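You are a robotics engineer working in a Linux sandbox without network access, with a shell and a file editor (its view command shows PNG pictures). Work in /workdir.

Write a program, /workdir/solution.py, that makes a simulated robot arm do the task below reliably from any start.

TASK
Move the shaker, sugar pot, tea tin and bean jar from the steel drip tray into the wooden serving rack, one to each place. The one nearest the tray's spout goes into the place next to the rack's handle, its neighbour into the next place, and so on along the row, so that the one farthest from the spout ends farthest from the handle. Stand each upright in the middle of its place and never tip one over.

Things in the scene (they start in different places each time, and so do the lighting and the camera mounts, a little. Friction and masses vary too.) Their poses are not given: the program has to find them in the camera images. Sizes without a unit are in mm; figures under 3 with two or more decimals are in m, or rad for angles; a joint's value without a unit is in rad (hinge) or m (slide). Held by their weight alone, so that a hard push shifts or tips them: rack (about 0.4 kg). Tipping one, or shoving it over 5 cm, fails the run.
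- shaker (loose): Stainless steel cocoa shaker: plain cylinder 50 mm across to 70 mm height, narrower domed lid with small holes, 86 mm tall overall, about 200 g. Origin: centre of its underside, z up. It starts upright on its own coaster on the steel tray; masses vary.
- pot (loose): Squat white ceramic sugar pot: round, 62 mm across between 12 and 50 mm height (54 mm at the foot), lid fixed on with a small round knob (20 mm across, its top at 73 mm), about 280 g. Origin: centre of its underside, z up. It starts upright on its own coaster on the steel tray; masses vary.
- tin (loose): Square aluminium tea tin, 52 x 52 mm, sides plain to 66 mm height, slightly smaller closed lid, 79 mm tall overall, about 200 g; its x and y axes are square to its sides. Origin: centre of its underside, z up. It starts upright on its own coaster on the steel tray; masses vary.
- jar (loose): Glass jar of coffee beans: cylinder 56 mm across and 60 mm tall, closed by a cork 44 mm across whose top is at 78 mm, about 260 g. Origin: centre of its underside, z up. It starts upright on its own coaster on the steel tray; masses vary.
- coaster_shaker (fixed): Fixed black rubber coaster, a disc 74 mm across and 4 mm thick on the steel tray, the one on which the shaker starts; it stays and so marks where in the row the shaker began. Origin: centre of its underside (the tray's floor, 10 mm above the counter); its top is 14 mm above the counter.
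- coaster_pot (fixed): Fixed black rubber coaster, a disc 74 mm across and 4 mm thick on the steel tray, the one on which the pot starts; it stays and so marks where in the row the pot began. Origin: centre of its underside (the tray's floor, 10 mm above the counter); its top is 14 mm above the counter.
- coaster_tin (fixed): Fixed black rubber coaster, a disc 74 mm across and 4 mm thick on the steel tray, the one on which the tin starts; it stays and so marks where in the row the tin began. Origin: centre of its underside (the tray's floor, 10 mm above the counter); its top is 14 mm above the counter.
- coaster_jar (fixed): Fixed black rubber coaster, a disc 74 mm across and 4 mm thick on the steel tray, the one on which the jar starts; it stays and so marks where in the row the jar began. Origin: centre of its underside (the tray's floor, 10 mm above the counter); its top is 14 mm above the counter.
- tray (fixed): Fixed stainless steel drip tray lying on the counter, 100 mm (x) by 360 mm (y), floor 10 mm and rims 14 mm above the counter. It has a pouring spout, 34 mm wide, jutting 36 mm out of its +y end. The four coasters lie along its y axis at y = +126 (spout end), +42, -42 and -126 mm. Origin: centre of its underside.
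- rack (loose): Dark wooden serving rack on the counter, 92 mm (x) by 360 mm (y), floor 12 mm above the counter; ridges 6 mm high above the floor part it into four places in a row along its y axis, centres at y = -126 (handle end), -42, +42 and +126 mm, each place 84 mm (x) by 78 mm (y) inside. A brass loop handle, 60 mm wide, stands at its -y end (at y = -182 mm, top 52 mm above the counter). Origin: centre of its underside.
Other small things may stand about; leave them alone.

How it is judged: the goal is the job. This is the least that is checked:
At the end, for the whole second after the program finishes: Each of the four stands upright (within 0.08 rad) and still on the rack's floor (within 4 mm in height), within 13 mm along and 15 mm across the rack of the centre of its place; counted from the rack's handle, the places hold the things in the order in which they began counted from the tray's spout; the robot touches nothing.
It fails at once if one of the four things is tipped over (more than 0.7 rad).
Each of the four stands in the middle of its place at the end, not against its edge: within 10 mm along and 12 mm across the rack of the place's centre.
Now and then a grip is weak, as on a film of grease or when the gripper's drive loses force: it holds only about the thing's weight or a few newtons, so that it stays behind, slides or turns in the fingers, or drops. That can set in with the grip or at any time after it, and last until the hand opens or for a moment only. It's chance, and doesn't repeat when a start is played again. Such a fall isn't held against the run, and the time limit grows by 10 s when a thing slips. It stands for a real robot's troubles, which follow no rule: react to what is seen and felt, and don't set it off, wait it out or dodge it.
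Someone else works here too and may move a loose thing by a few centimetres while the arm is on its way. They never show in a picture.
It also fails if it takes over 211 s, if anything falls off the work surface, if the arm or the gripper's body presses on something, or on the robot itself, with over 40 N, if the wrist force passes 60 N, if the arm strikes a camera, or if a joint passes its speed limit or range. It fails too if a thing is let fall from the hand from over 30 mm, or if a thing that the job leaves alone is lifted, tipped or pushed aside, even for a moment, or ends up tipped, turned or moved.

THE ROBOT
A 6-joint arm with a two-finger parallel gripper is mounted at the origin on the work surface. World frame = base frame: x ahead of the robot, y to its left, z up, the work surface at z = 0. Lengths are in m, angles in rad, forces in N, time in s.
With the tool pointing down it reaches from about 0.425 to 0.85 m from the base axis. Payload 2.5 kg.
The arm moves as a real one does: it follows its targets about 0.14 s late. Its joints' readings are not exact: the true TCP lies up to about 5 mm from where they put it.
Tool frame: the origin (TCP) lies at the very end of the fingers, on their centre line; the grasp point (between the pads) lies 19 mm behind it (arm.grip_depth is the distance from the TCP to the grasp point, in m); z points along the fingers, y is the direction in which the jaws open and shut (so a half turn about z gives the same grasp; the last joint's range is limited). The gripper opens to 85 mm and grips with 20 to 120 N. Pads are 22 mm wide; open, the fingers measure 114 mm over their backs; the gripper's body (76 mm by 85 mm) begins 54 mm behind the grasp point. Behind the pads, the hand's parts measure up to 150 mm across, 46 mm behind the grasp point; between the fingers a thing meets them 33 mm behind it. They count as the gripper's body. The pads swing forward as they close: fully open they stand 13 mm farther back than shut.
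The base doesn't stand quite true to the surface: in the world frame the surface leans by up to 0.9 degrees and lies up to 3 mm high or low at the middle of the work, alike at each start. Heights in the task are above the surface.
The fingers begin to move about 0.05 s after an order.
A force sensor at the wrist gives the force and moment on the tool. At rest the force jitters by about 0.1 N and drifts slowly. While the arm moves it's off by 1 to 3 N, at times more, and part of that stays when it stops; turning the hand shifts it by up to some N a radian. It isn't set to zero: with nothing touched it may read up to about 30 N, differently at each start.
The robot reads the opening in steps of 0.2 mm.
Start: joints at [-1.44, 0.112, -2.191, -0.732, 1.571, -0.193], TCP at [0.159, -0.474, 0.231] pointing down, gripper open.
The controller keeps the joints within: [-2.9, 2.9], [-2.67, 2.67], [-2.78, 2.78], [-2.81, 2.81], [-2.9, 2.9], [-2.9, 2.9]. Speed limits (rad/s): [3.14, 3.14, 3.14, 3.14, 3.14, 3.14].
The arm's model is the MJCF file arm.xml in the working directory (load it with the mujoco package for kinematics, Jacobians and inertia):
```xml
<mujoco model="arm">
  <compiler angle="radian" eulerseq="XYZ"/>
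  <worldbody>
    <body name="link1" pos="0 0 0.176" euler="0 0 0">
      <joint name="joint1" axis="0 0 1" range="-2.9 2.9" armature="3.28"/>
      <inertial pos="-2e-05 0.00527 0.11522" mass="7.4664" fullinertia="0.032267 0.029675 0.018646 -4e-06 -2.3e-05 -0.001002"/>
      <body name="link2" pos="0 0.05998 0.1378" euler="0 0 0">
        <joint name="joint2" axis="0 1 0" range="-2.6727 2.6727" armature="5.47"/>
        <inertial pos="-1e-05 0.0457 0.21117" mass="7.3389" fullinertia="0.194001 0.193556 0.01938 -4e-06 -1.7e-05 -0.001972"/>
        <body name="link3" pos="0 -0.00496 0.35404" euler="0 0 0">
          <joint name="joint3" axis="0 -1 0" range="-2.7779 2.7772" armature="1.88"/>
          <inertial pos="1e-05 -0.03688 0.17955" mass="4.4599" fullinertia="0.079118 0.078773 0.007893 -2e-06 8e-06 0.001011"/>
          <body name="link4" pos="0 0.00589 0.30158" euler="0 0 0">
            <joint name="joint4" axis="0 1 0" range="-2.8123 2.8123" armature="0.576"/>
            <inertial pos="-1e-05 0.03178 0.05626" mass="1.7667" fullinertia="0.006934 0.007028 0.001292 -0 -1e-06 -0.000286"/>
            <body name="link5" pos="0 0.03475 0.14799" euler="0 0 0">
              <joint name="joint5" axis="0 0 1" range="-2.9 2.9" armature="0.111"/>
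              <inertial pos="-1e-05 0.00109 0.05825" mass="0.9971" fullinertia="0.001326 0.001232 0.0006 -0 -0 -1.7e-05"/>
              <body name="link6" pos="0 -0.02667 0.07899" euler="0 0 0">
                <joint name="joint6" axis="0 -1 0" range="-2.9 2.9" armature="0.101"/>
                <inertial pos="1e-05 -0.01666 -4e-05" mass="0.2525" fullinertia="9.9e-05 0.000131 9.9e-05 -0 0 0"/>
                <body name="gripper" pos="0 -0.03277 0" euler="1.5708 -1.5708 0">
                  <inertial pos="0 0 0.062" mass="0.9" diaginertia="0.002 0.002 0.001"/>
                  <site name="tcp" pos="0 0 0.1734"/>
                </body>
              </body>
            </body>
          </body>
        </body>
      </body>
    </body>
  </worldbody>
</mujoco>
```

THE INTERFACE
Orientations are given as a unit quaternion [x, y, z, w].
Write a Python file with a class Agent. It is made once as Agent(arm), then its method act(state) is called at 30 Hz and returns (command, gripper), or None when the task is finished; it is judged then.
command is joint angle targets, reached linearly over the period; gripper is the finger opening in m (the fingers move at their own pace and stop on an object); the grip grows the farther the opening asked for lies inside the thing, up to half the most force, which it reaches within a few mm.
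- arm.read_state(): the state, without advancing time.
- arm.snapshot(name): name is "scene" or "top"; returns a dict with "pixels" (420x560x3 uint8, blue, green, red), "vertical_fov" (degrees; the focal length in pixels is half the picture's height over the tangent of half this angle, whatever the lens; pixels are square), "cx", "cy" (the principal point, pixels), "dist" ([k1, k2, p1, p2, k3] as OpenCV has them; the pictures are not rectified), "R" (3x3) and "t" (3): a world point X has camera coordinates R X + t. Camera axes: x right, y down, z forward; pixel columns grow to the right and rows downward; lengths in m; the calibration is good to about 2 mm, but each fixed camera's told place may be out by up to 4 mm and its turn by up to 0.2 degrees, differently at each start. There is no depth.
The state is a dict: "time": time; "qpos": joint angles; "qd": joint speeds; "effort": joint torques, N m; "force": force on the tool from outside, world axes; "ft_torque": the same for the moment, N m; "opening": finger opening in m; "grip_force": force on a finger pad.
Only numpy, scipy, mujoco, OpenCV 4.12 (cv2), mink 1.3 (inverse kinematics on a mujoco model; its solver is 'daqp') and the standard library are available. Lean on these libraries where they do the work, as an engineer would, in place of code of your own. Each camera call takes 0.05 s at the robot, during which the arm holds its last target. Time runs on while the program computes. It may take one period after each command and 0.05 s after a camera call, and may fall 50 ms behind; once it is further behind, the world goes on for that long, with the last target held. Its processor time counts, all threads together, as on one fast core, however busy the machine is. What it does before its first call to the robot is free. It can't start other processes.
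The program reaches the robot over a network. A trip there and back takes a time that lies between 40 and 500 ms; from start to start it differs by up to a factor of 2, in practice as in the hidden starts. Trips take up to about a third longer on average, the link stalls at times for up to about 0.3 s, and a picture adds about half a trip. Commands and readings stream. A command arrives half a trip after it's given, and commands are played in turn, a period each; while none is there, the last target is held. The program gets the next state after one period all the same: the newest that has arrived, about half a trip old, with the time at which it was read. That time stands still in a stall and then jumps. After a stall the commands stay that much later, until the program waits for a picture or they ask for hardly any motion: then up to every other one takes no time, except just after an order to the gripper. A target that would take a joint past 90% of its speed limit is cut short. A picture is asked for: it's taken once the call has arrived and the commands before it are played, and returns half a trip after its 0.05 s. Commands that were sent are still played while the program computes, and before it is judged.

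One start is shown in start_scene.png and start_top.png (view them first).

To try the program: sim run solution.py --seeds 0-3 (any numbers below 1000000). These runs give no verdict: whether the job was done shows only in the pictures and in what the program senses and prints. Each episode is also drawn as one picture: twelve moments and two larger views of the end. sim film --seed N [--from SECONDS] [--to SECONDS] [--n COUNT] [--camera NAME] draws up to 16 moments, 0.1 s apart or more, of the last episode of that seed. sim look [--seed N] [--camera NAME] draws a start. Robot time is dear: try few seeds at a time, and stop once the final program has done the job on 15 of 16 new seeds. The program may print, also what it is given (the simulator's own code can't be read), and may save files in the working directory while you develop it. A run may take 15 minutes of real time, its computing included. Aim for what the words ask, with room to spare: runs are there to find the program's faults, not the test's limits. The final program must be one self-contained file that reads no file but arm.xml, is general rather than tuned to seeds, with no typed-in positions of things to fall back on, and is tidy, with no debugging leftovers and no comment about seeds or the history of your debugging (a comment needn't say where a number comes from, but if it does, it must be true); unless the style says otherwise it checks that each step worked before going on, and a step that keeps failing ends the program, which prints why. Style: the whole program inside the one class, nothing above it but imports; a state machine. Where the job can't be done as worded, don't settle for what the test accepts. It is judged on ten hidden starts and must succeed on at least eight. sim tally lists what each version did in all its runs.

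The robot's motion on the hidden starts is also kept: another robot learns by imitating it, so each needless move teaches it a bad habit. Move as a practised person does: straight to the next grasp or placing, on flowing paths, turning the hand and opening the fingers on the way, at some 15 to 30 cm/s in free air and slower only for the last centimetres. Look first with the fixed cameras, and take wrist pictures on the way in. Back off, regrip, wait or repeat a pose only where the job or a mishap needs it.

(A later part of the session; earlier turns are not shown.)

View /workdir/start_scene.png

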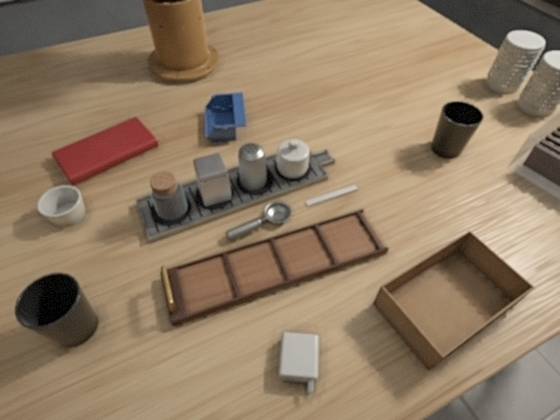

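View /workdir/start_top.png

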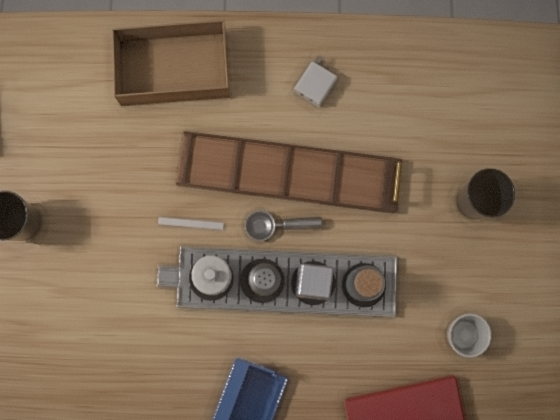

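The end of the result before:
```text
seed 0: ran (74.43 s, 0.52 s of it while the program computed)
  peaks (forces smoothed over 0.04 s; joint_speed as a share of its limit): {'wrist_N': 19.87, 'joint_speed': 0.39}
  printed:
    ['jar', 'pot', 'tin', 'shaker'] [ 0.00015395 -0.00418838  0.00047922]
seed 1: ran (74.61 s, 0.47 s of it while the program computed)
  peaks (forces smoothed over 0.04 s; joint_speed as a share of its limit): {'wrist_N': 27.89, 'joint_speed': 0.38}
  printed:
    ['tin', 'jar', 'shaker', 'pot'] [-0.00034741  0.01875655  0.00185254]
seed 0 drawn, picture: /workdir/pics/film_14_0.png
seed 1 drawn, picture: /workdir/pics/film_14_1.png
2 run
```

```bash
cd /workdir; cat > a1.py <<'E'
import pickle,cv2,numpy as np,mujoco
np.set_printoptions(suppress=True,linewidth=170,precision=2)
m=mujoco.MjModel.from_xml_path('arm.xml');d=mujoco.MjData(m)
def fk(q): d.qpos[:]=q; mujoco.mj_forward(m,d); return d.site_xpos[0].copy()
for e in (0,1):
    log,pics,pose,plane,mount=pickle.load(open(f'data/exp{e}.pkl','rb'))
    print(pose,plane)
    for i,(st,q,p,g,tag) in enumerate(log[:-1]):
        if log[i+1][4]!=tag: print(tag,round(st['time'],2),p[:3]*1e3,(fk(st['qpos'])-p[:3])*1e3,(st['qpos']-q)*1e3,st['force'],round(st['opening']*1e3,1),round(st['grip_force'],1))
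    if e==0:
        k=0
        for i,(st,q,p,g,tag) in enumerate(log):
            if tag=='up': break
            if tag in('grip','touch','open') and i%2==0: print('   ',tag,round(st['time'],2),round(p[2]*1e3,1),round(fk(st['qpos'])[2]*1e3,1),st['force'],round(st['opening']*1e3,1),round(st['grip_force'],1))
    ims=[cv2.resize(x[1]['scene']['pixels'][70:370,120:440],None,fx=1.5,fy=1.5,interpolation=cv2.INTER_CUBIC) for x in pics[:12]]
    cv2.imwrite(f'pics/e{e}.png',np.vstack([np.hstack(ims[r*3:r*3+3]) for r in range(4)]))
    ims=[x[1]['top']['pixels'] for x in pics[:6]]
    cv2.imwrite(f'pics/et{e}.png',np.vstack([np.hstack(ims[r*3:r*3+3]) for r in range(2)]))
E
python a1.py
```

View /workdir/pics/e0.png

View /workdir/pics/e1.png

View /workdir/pics/et0.png

```text
{'tray': array([ 0.47, -0.03,  0.  , -0.14]), 'rack': array([0.67, 0.05, 0.  , 0.07]), 'jar': array([ 0.46, -0.15,  0.01, -0.14]), 'pot': array([ 0.47, -0.07,  0.01, -0.14]), 'tin': array([0.48, 0.01, 0.01, 0.02]), 'shaker': array([ 0.49,  0.1 ,  0.01, -0.14])} [ 0. -0.  0.]
go 3.97 [ 457.16 -153.87  125.  ] [-4.35 -3.76  1.3 ] [-11.63  -9.72  -8.35   2.15   0.17 -20.1 ] [  6.53   8.62 -15.66] 85.0 0.0
down 6.21 [ 457.16 -153.87   49.99] [ 1.05 -0.59 42.46] [   0.02 -170.87   -3.13  165.88    0.03    0.01] [  5.76   7.63 -14.59] 85.0 0.0
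grip 7.41 [ 457.16 -153.87   49.99] [ 0.65 -0.57  1.04] [ 0.08 -1.33  0.29 -1.51 -0.9  -0.01] [ 2.77  9.62 -7.85] 54.0 64.6
lift 9.64 [ 457.16 -153.87  159.99] [ -0.88   0.43 -62.96] [   0.02  233.51  -40.75 -271.12   -0.34    0.01] [  8.28   6.77 -18.07] 54.0 63.6
carry 12.74 [657.37 173.05  72.3 ] [-0.78 -0.42  6.61] [ -0.45 -16.87  -0.12  20.69  -0.07   0.03] [  5.45   8.33 -18.71] 54.0 63.6
lower 15.17 [657.37 173.05  55.3 ] [0.   0.08 0.15] [ 0.06 -0.31 -0.1   0.06  0.19  0.03] [  5.49   8.96 -18.24] 54.0 63.6
touch 17.17 [657.37 173.05  48.3 ] [3.77 0.56 5.22] [ 0.16 -4.16  3.69 -4.13  0.06  0.06] [1.82 8.25 1.81] 54.0 65.5
open 17.87 [657.37 173.05  48.3 ] [1.03 0.14 0.71] [-0.03  0.47  1.38 -2.13  0.15  0.03] [  6.07   9.22 -15.22] 84.5 0.0
up 18.77 [657.37 173.05 125.  ] [ -0.17   0.   -51.13] [   0.06  110.24   -8.61 -117.88   -0.08    0.03] [  5.47   8.19 -14.75] 85.0 0.0
go 21.27 [494.89  98.51 125.  ] [2.46 0.94 0.57] [ 1.9   2.51  8.19  4.52 -0.11 -0.87] [  6.83   8.42 -14.93] 85.0 0.0
down 23.5 [494.89  98.51  56.96] [ 0.56 -0.01 38.55] [   0.01 -142.58   -1.45  139.87   -0.08   -0.  ] [  6.18   9.74 -15.78] 85.0 0.0
grip 24.7 [494.89  98.51  56.96] [ 0.87 -0.    1.08] [ 0.04 -1.3   0.37 -1.47 -0.11 -0.01] [ 4.72  8.13 -9.93] 48.2 62.7
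lift 26.93 [494.89  98.51 166.96] [ -1.25  -0.02 -63.26] [   0.01  210.22  -43.64 -249.96   -0.06   -0.  ] [  6.37   8.56 -18.1 ] 48.2 62.1
carry 30.03 [674.31 -78.38  79.11] [-0.79  0.3   6.65] [  0.15 -16.71   0.47  21.05  -0.05  -0.01] [  5.78   8.19 -18.36] 48.2 62.1
lower 32.58 [674.31 -78.38  62.11] [-0.06  0.04  0.07] [-0.03 -0.28 -0.29  0.01  0.18 -0.02] [  5.94   8.87 -17.17] 48.2 62.1
touch 34.82 [674.31 -78.38  53.94] [ 3.64 -1.14  5.27] [ 0.06 -4.23  3.68 -4.16 -0.91  0.06] [1.27 9.81 2.8 ] 48.2 63.8
open 35.52 [674.31 -78.38  53.94] [ 0.85 -0.37  0.56] [-0.1   0.57  1.23 -1.99 -0.31 -0.01] [  5.84   8.49 -15.01] 80.7 0.0
up 36.42 [674.31 -78.38 125.  ] [ -0.18  -0.04 -47.42] [  -0.03  102.07   -8.81 -109.9    -0.28   -0.01] [  4.62   9.68 -15.87] 85.0 0.0
go 38.92 [468.24 -69.74 125.  ] [ 3.17 -0.31  0.84] [ 1.73  2.37  9.63  5.44 -0.04 -1.17] [  6.59   8.24 -14.91] 85.0 0.0
down 41.15 [468.24 -69.74  44.98] [ 0.91 -0.28 45.64] [   0.02 -190.87   -7.05  181.6     0.18   -0.  ] [  5.65   8.46 -14.65] 85.0 0.0
grip 42.35 [468.24 -69.74  44.98] [ 0.54 -0.37  1.23] [ 0.11 -2.09 -0.63 -1.79 -0.91  0.19] [-2.39 10.37 -0.08] 59.1 63.7
lift 44.58 [468.24 -69.74 154.98] [ -0.59   0.18 -62.78] [  -0.16  245.64  -37.27 -280.51    0.16    0.17] [  7.45   7.86 -18.43] 58.9 65.0
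carry 47.68 [663.02  89.24  67.23] [-0.82 -0.03  6.64] [ -0.12 -17.45  -0.39  20.97   0.19   0.02] [  5.73   9.21 -19.29] 58.9 65.0
lower 50.12 [663.02  89.24  50.23] [0.04 0.1  0.17] [ 0.18 -0.29  0.    0.08 -0.07  0.02] [  6.25   8.9  -18.41] 58.9 65.0
touch 52.15 [663.02  89.24  43.07] [3.8  0.05 5.37] [ 0.3  -4.78  3.39 -3.86 -0.49  0.09] [0.12 8.56 3.14] 58.9 67.2
open 52.85 [663.02  89.24  43.07] [1.27 0.   0.99] [ 0.07  0.28  1.58 -2.49 -0.14  0.02] [  6.48   8.85 -14.92] 85.0 0.0
up 53.75 [663.02  89.24 125.  ] [ -0.2   -0.05 -55.96] [  -0.04  124.28   -8.26 -131.39   -0.1     0.02] [  5.73   9.09 -15.24] 85.0 0.0
go 56.25 [478.82  12.39 125.  ] [3.02 0.93 0.69] [ 3.11  2.64  9.4   5.28 -0.12  2.65] [  6.04   8.3  -15.64] 85.0 0.0
down 58.49 [478.82  12.39  50.97] [ 0.8  -0.09 42.15] [   0.02 -172.27   -4.02  166.38    0.16   -0.  ] [  5.38   8.35 -14.66] 85.0 0.0
grip 59.69 [478.82  12.39  50.97] [ 0.71 -0.03  0.86] [ 0.1  -1.03  0.22 -1.41  0.2  -0.  ] [ 3.51  9.52 -8.59] 50.8 65.2
lift 61.92 [478.82  12.39 160.97] [ -1.17   0.22 -63.28] [  -0.07  236.75  -42.08 -274.77    0.17   -0.  ] [  5.66   9.49 -16.83] 50.8 64.3
carry 65.03 [668.66   5.43  73.17] [-0.79  0.12  6.68] [ -0.03 -17.32   0.1   21.26   0.16   0.  ] [  5.44   8.87 -18.01] 50.8 64.3
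lower 67.46 [668.66   5.43  56.17] [-0.01 -0.02  0.13] [ 0.01 -0.3  -0.14  0.07 -0.09  0.01] [  5.89   8.58 -16.84] 50.8 64.3
touch 69.72 [668.66   5.43  47.84] [ 4.07 -0.54  5.47] [ 0.11 -4.34  3.81 -4.83 -0.24  0.03] [0.92 9.28 2.78] 50.8 66.7
open 70.42 [668.66   5.43  47.84] [ 0.69 -0.17  0.29] [-0.07  0.74  1.03 -1.68 -0.13  0.01] [  5.76   8.91 -15.15] 83.2 0.0
    grip 6.28 50.0 83.1 [  5.37   8.02 -15.22] 85.0 0.0
    grip 6.34 50.0 74.1 [  6.05   7.78 -14.83] 85.0 0.0
    grip 6.41 50.0 65.7 [  6.36   8.2  -15.69] 85.0 0.0
    grip 6.47 50.0 58.8 [  5.85   8.39 -15.55] 85.0 0.0
    grip 6.54 50.0 53.9 [  5.95   7.51 -15.72] 85.0 0.0
    grip 6.61 50.0 51.1 [  6.33   8.24 -15.75] 85.0 0.0
    grip 6.67 50.0 50.2 [  6.63   8.3  -15.25] 84.5 0.0
    grip 6.74 50.0 50.2 [  6.57   8.4  -15.19] 76.0 0.0
    grip 6.81 50.0 50.4 [  6.6    8.15 -15.26] 66.9 0.0
    grip 6.87 50.0 50.5 [  6.47   8.43 -15.23] 58.6 0.0
    grip 6.94 50.0 51.0 [-2.73 12.69  4.  ] 54.0 65.7
    grip 7.01 50.0 51.0 [ 3.46  8.96 -7.06] 54.0 64.7
    grip 7.08 50.0 51.0 [ 2.61  9.95 -7.14] 54.0 64.6
    grip 7.14 50.0 51.0 [ 2.94  9.7  -7.8 ] 54.0 64.6
    grip 7.21 50.0 51.0 [ 2.81  9.52 -8.03] 54.0 64.6
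    grip 7.28 50.0 51.0 [ 2.97  9.6  -8.13] 54.0 64.6
    grip 7.34 50.0 51.0 [ 2.97  9.58 -7.92] 54.0 64.6
    grip 7.41 50.0 51.0 [ 2.77  9.62 -7.85] 54.0 64.6
    touch 15.2 55.1 55.5 [  5.68   8.59 -18.28] 54.0 63.6
    touch 15.27 54.8 55.4 [  5.69   8.67 -18.42] 54.0 63.6
    touch 15.33 54.5 55.5 [  5.63   8.78 -18.51] 54.0 63.6
    touch 15.4 54.1 55.5 [  5.7    8.67 -18.32] 54.0 63.6
    touch 15.47 53.8 55.4 [  5.68   8.64 -18.52] 54.0 63.6
    touch 15.53 53.5 55.5 [  5.63   8.62 -18.47] 54.0 63.6
    touch 15.6 53.1 55.5 [  5.72   8.4  -18.33] 54.0 63.6
    touch 15.67 52.8 55.4 [  5.87   8.66 -18.44] 54.0 63.6
    touch 15.73 52.5 55.1 [  6.07   8.8  -18.29] 54.0 63.6
    touch 15.8 52.1 54.7 [  5.8    8.88 -18.52] 54.0 63.6
    touch 15.87 51.8 54.3 [  5.73   8.95 -18.63] 54.0 63.6
    touch 15.93 51.5 54.1 [  5.84   8.86 -18.5 ] 54.0 63.6
    touch 16.0 51.1 53.8 [  5.77   8.88 -18.27] 54.0 63.6
    touch 16.07 50.8 53.5 [  5.62   8.78 -17.32] 54.0 63.7
    touch 16.13 50.5 53.5 [  5.42   8.88 -16.84] 54.0 63.7
    touch 16.2 50.1 53.5 [  5.2    8.67 -15.97] 54.0 63.8
    touch 16.27 49.8 53.5 [  4.96   8.52 -14.24] 54.0 64.0
    touch 16.33 49.5 53.5 [  4.53   8.65 -12.22] 54.0 64.2
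    touch 16.4 49.1 53.4 [ 3.69  8.4  -9.95] 54.0 64.4
    touch 16.47 48.8 53.4 [ 3.42  8.5  -7.92] 54.0 64.6
    touch 16.53 48.5 53.4 [ 3.32  8.63 -6.73] 54.0 64.7
    touch 16.6 48.3 53.4 [ 3.19  8.37 -5.73] 54.0 64.8
    touch 16.67 48.3 53.5 [ 3.01  8.63 -4.59] 54.0 64.9
    touch 16.73 48.3 53.5 [ 2.83  8.77 -3.62] 54.0 65.0
    touch 16.8 48.3 53.5 [ 2.76  8.54 -2.61] 54.0 65.1
    touch 16.87 48.3 53.5 [ 2.56  8.41 -1.65] 54.0 65.2
    touch 16.93 48.3 53.5 [ 2.49  8.29 -0.79] 54.0 65.3
    touch 17.0 48.3 53.5 [2.05 8.18 0.51] 54.0 65.4
    touch 17.07 48.3 53.5 [1.93 8.04 1.35] 54.0 65.5
    touch 17.13 48.3 53.5 [1.86 8.33 1.84] 54.0 65.5
    open 17.2 48.3 53.5 [1.91 8.15 1.73] 54.0 65.5
    open 17.27 48.3 53.5 [1.76 8.33 1.67] 54.0 65.6
    open 17.33 48.3 53.5 [1.69 8.29 1.72] 54.0 65.6
    open 17.4 48.3 53.5 [1.57 8.22 1.85] 54.0 65.6
    open 17.47 48.3 53.5 [1.74 8.13 1.8 ] 54.0 65.6
    open 17.53 48.3 53.5 [1.75 8.25 1.6 ] 54.0 65.6
    open 17.6 48.3 53.5 [1.69 8.13 1.68] 54.0 65.6
    open 17.67 48.3 51.8 [  5.73   9.66 -14.21] 58.6 0.0
    open 17.73 48.3 48.7 [  5.22   9.15 -16.71] 68.0 0.0
    open 17.8 48.3 49.5 [  6.35   9.14 -14.2 ] 77.2 0.0
    open 17.87 48.3 49.0 [  6.07   9.22 -15.22] 84.5 0.0
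{'tray': array([ 0.66, -0.01,  0.  ,  0.13]), 'rack': array([ 0.47,  0.06,  0.  , -0.02]), 'tin': array([ 0.67, -0.13,  0.01,  0.15]), 'jar': array([ 0.66, -0.05,  0.01,  0.13]), 'shaker': array([0.65, 0.03, 0.01, 0.13]), 'pot': array([0.64, 0.12, 0.01, 0.13])} [-0.    0.02  0.  ]
go 3.86 [ 673.97 -127.63  125.  ] [-5.43 -1.16 -2.36] [ -4.27  -5.39 -18.12  -8.39   0.17  -7.93] [ 1.13 -8.19 -4.61] 85.0 0.0
down 5.95 [ 673.97 -127.63   51.1 ] [-0.07  0.03 35.08] [  0.01 -79.37  -3.27  77.19   0.02   0.01] [ 0.   -8.64 -4.34] 85.0 0.0
grip 7.15 [ 673.97 -127.63   51.1 ] [ 0.76 -0.34  1.12] [-0.01 -0.83  0.7  -1.21 -0.29  0.06] [-2.61 -8.24  2.3 ] 51.1 66.6
lift 9.24 [ 673.97 -127.63  161.1 ] [ -0.94   0.33 -54.74] [  -0.01  105.98  -28.32 -131.43    0.06    0.06] [ 1.76 -8.58 -5.82] 51.1 65.8
carry 12.34 [471.48 181.58  70.88] [ 0.16 -0.26  4.74] [ -0.59 -18.95   1.22  22.1    0.04   0.02] [ 1.34 -9.59 -7.09] 51.1 65.7
lower 14.63 [471.48 181.58  53.88] [0.05 0.03 0.14] [ 0.02 -0.35 -0.03  0.09  0.04  0.02] [ 0.68 -9.03 -6.25] 51.1 65.7
touch 17.43 [471.48 181.58  42.88] [3.59 0.8  4.02] [ 0.19 -4.18  2.24 -5.96  0.24  0.05] [-5.62 -9.93 20.77] 51.1 68.8
open 18.13 [471.48 181.58  42.88] [1.1  0.13 0.7 ] [-0.01  0.1   1.39 -1.69 -0.25  0.02] [ 0.78 -8.88 -3.35] 85.0 0.0
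up 19.03 [471.48 181.58 125.  ] [ -0.58  -0.15 -48.73] [   0.01  174.36  -12.23 -184.17   -0.23    0.02] [-0.17 -8.69 -3.56] 85.0 0.0
go 21.53 [640.72 115.6  125.  ] [-1.64  0.52 -0.47] [ 0.87 -1.86 -5.47 -2.79  0.06  2.25] [ 0.61 -8.67 -3.45] 85.0 0.0
down 23.62 [640.72 115.6   44.93] [ 0.04  0.02 38.16] [ -0.   -93.91  -4.91  90.19   0.07  -0.01] [ 0.76 -9.82 -3.67] 85.0 0.0
grip 24.82 [640.72 115.6   44.93] [1.43 0.17 1.89] [ 0.15 -1.6   1.25 -1.73  0.12  0.06] [-1.12 -8.48  2.49] 59.1 67.0
lift 26.92 [640.72 115.6  154.93] [ -0.56  -0.02 -54.18] [  -0.04  117.22  -25.   -140.71    0.08   -0.01] [ 0.15 -8.38 -5.53] 59.1 66.0
carry 30.02 [466.87 -70.38  64.33] [0.17 0.04 4.85] [  0.14 -22.12   0.84  24.66   0.14  -0.02] [ 1.32 -8.77 -7.29] 59.1 66.0
lower 32.3 [466.87 -70.38  47.33] [ 0.06 -0.05  0.15] [ 0.   -0.38  0.    0.1  -0.12 -0.02] [ 0.56 -9.15 -6.48] 59.1 66.0
touch 34.87 [466.87 -70.38  37.49] [ 2.97 -1.28  3.55] [ 0.17 -3.95  1.35 -6.23 -1.1   0.16] [-6.1  -6.71 20.85] 59.1 68.8
open 35.57 [466.87 -70.38  37.49] [ 0.94 -0.52  0.61] [-0.23  0.09  1.27 -1.66 -0.24 -0.02] [ 0.31 -9.36 -3.53] 85.0 0.0
up 36.47 [466.87 -70.38 125.  ] [ -0.75   0.23 -52.14] [  -0.14  213.63  -13.46 -223.86    0.06   -0.02] [  0.26 -10.12  -3.18] 85.0 0.0
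go 38.97 [663.72 -51.38 125.  ] [-2.07 -0.01 -1.02] [-0.74 -1.87 -7.2  -3.67  0.07  0.96] [ 0.92 -8.86 -3.53] 85.0 0.0
down 41.06 [663.72 -51.38  50.04] [-0.07  0.03 35.56] [  0.01 -84.3   -3.47  82.13   0.06  -0.  ] [ 1.43 -7.33 -2.94] 85.0 0.0
grip 42.26 [663.72 -51.38  50.04] [ 0.92 -0.34  1.18] [-0.   -0.79  0.96 -1.27 -0.54  0.07] [-1.91 -8.51  2.67] 54.2 65.1
lift 44.35 [663.72 -51.38 160.04] [ -1.13   0.22 -54.92] [   0.01  111.94  -28.07 -136.66   -0.15   -0.  ] [ 1.24 -8.59 -6.55] 54.2 64.4
carry 47.45 [469.94  97.6   69.69] [ 0.38 -0.14  4.94] [ -0.34 -21.28   1.62  24.27   0.1   -0.02] [ 0.85 -9.38 -6.01] 54.2 64.4
lower 49.74 [469.94  97.6   52.69] [0.06 0.05 0.15] [ 0.06 -0.37 -0.01  0.11  0.1  -0.02] [ 0.69 -9.42 -5.89] 54.2 64.4
touch 52.48 [469.94  97.6   42.03] [3.54 0.02 3.75] [ 0.2  -3.95  1.99 -6.19 -0.4   0.33] [-4.83 -9.17 20.27] 54.2 67.0
open 53.17 [469.94  97.6   42.03] [ 1.09 -0.09  0.65] [-0.07  0.11  1.34 -1.72 -0.25  0.26] [ 0.98 -9.25 -3.26] 85.0 0.0
up 54.08 [469.94  97.6  125.  ] [ -0.72  -0.04 -49.37] [   0.02  195.4   -13.31 -205.85   -0.2    -0.05] [  0.61 -10.07  -4.3 ] 85.0 0.0
go 56.58 [651.97  33.36 125.  ] [-1.86  0.47 -0.73] [ 0.53 -1.9  -6.4  -3.25 -0.2   1.92] [ 1.   -9.3  -4.14] 85.0 0.0
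down 58.67 [651.97  33.36  56.98] [-0.04  0.02 32.29] [  0.01 -78.21  -1.6   77.62   0.07  -0.01] [ 1.49 -9.66 -3.04] 85.0 0.0
grip 59.87 [651.97  33.36  56.98] [ 0.81 -0.07  1.06] [ 0.08 -0.83  0.66 -1.21 -0.18  0.04] [-2.01 -8.77  2.36] 48.2 63.7
lift 61.96 [651.97  33.36 166.98] [ -0.96   0.11 -54.71] [   0.    113.65  -31.63 -142.55    0.09   -0.01] [ 0.6  -8.81 -6.27] 48.2 62.9
carry 65.06 [468.4   13.61  76.51] [ 0.43 -0.05  5.  ] [ -0.   -22.38   2.29  25.93   0.1   -0.05] [ 0.49 -9.66 -5.6 ] 48.2 62.9
lower 67.35 [468.4   13.61  59.51] [ 0.02 -0.12  0.12] [-0.18 -0.38 -0.08  0.14 -0.14  0.23] [ 0.49 -9.17 -5.23] 48.2 62.9
touch 70.12 [468.4   13.61  48.68] [ 3.35 -0.67  3.75] [ 0.27 -4.12  1.62 -6.46 -0.82  0.02] [-6.57 -8.28 23.23] 48.2 65.9
open 70.82 [468.4   13.61  48.68] [ 0.97 -0.24  0.58] [-0.02  0.19  1.2  -1.75 -0.25 -0.07] [ 0.99 -9.17 -3.59] 84.5 0.0
```

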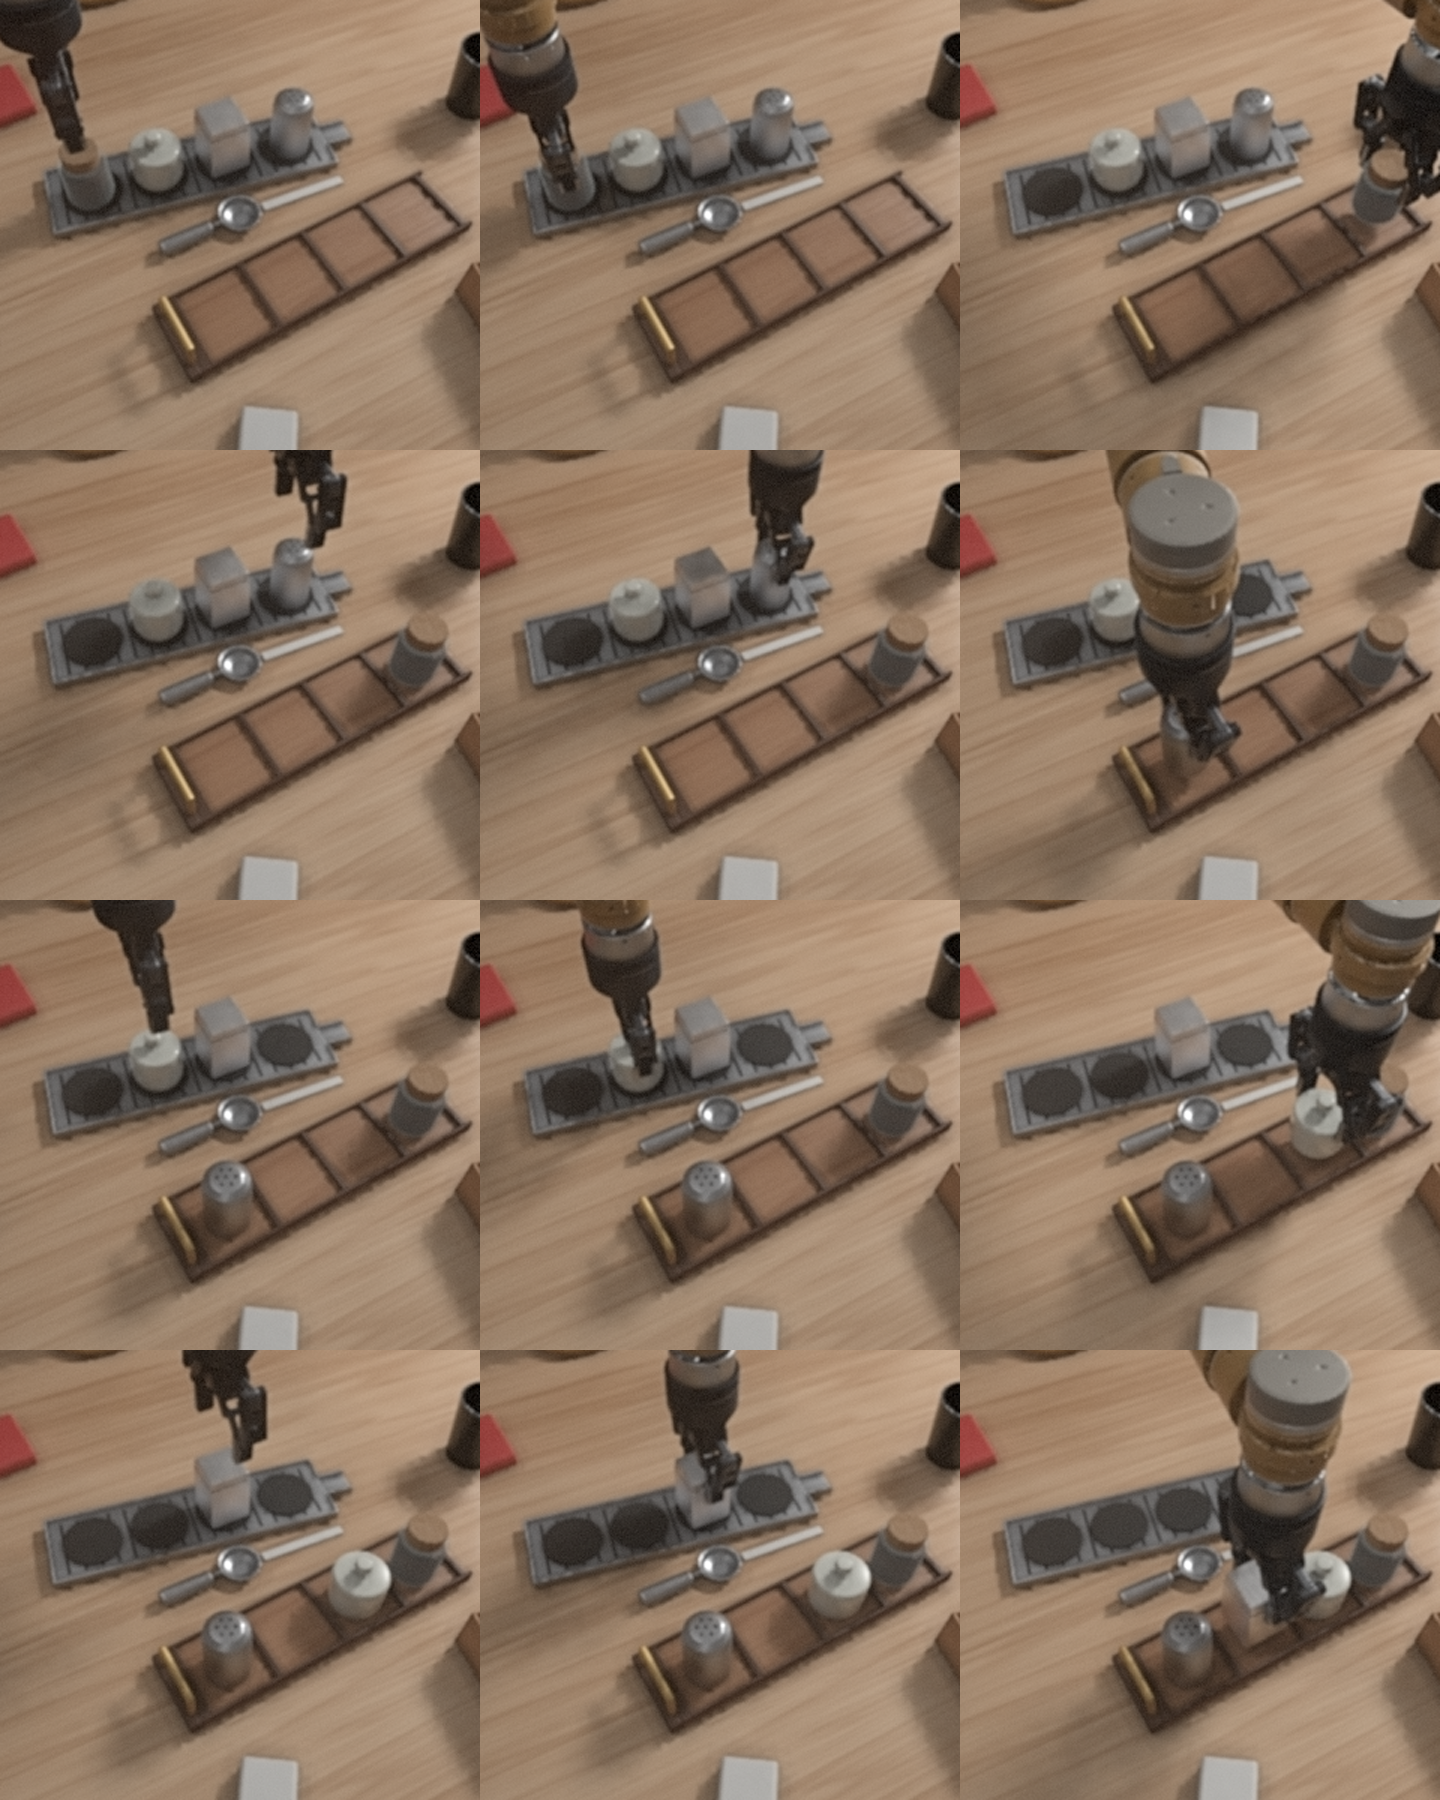

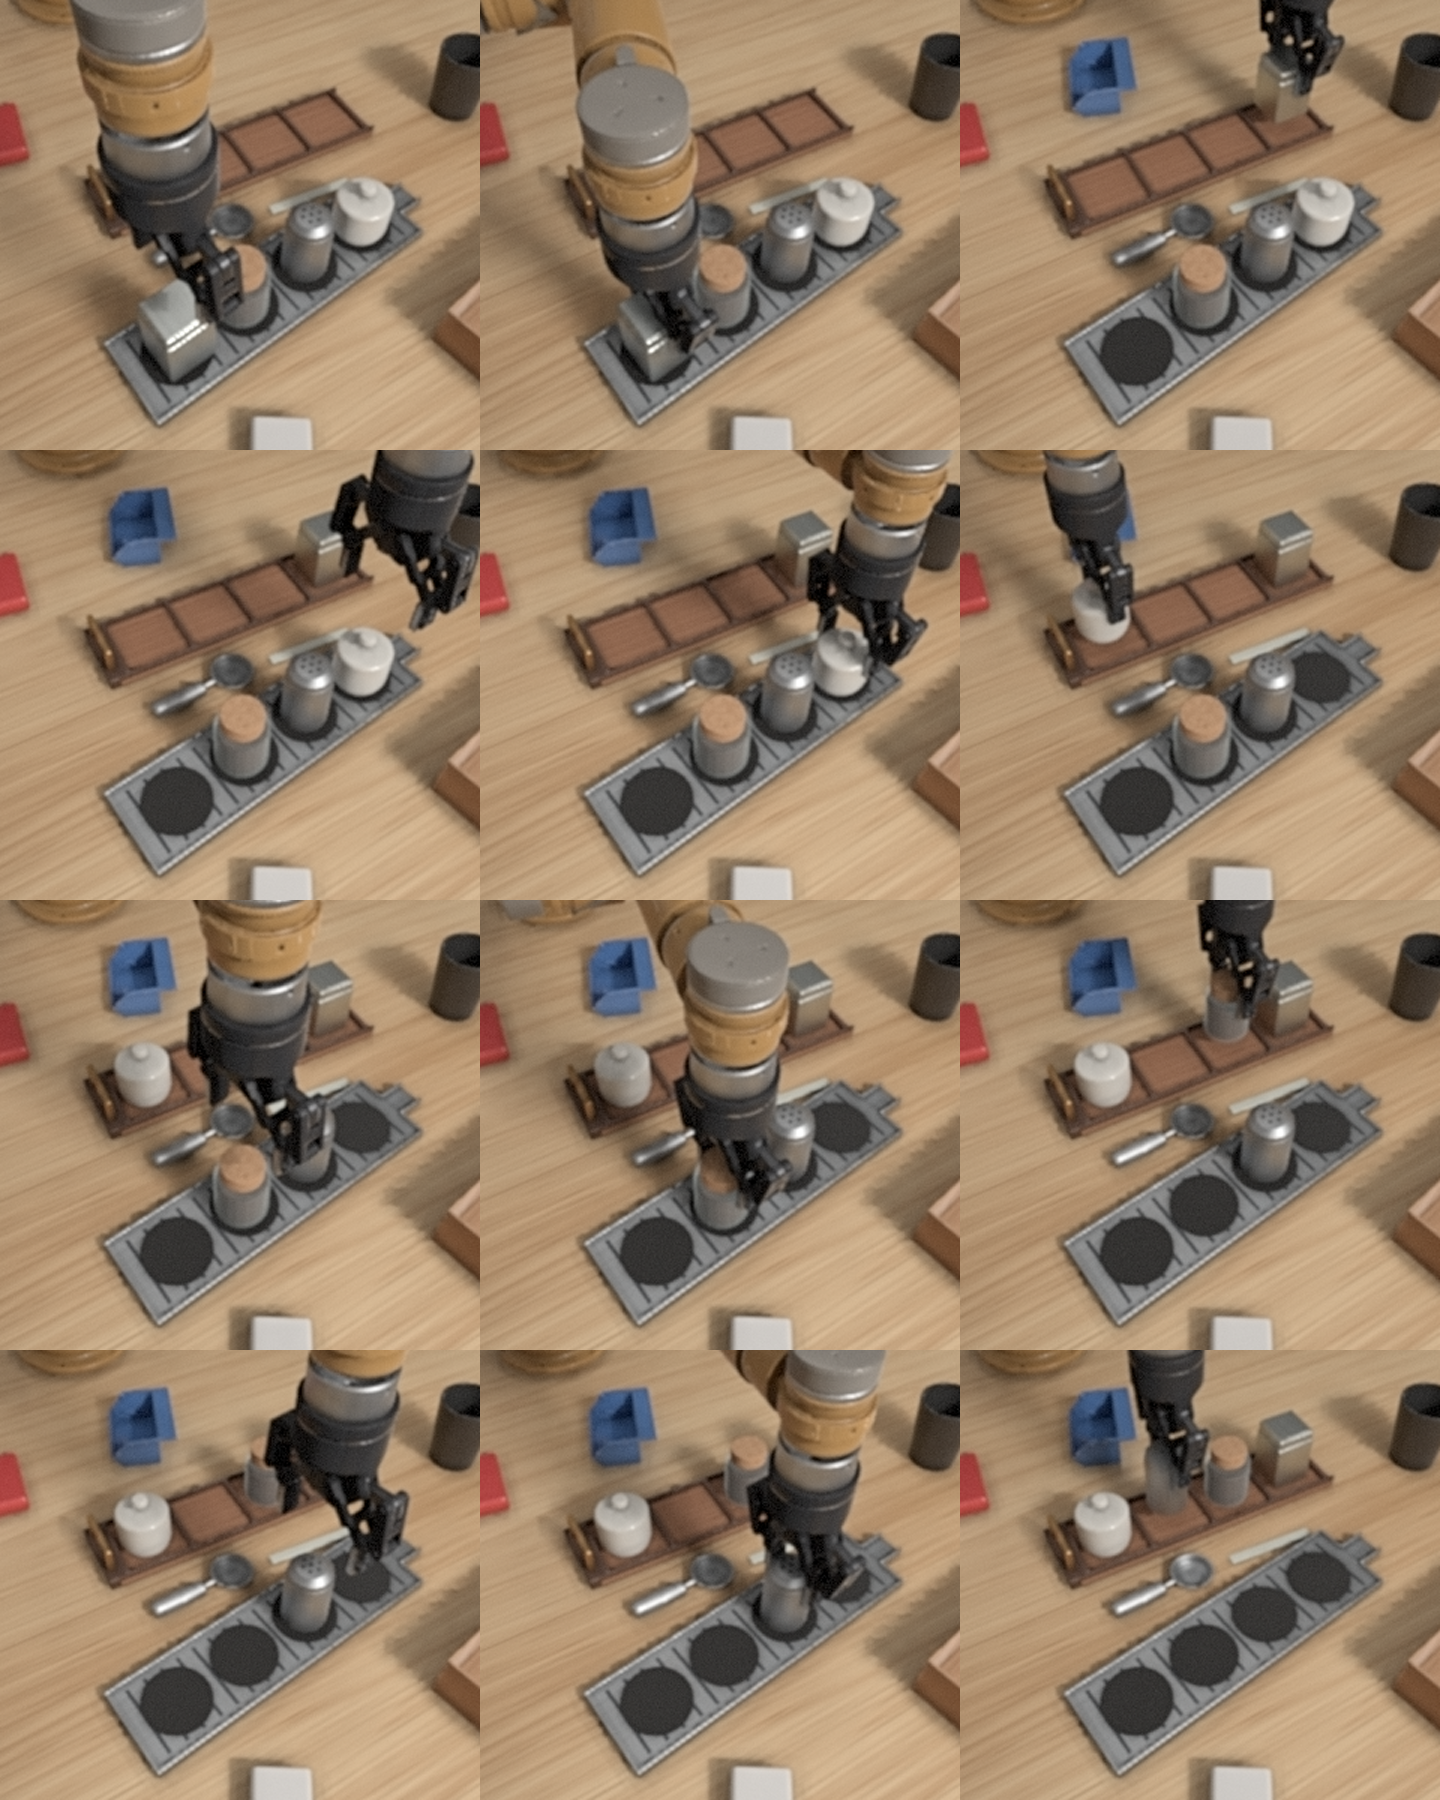

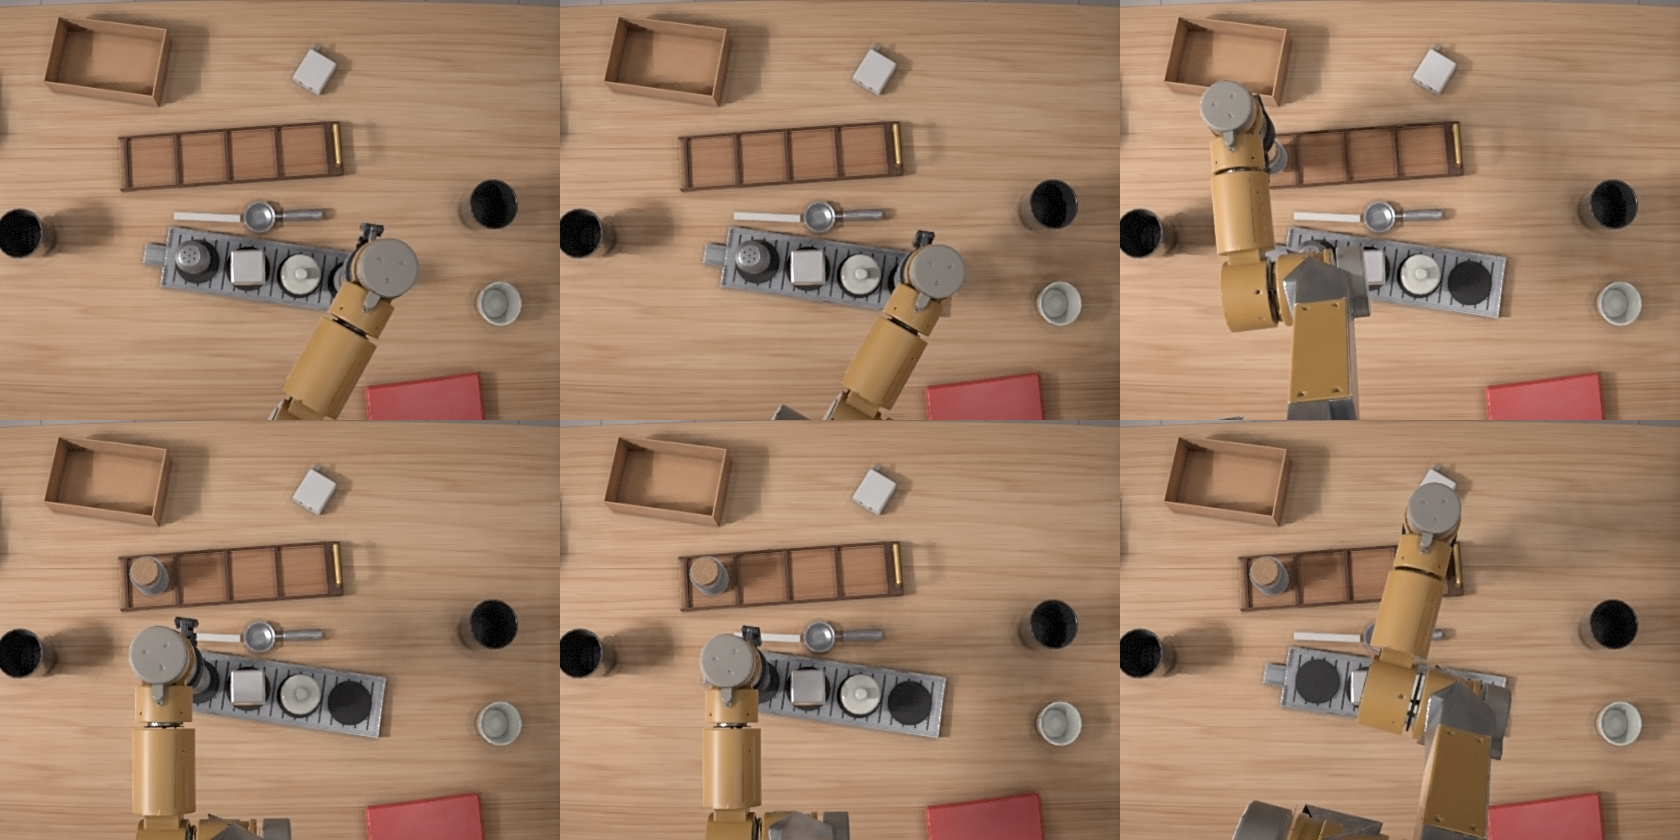

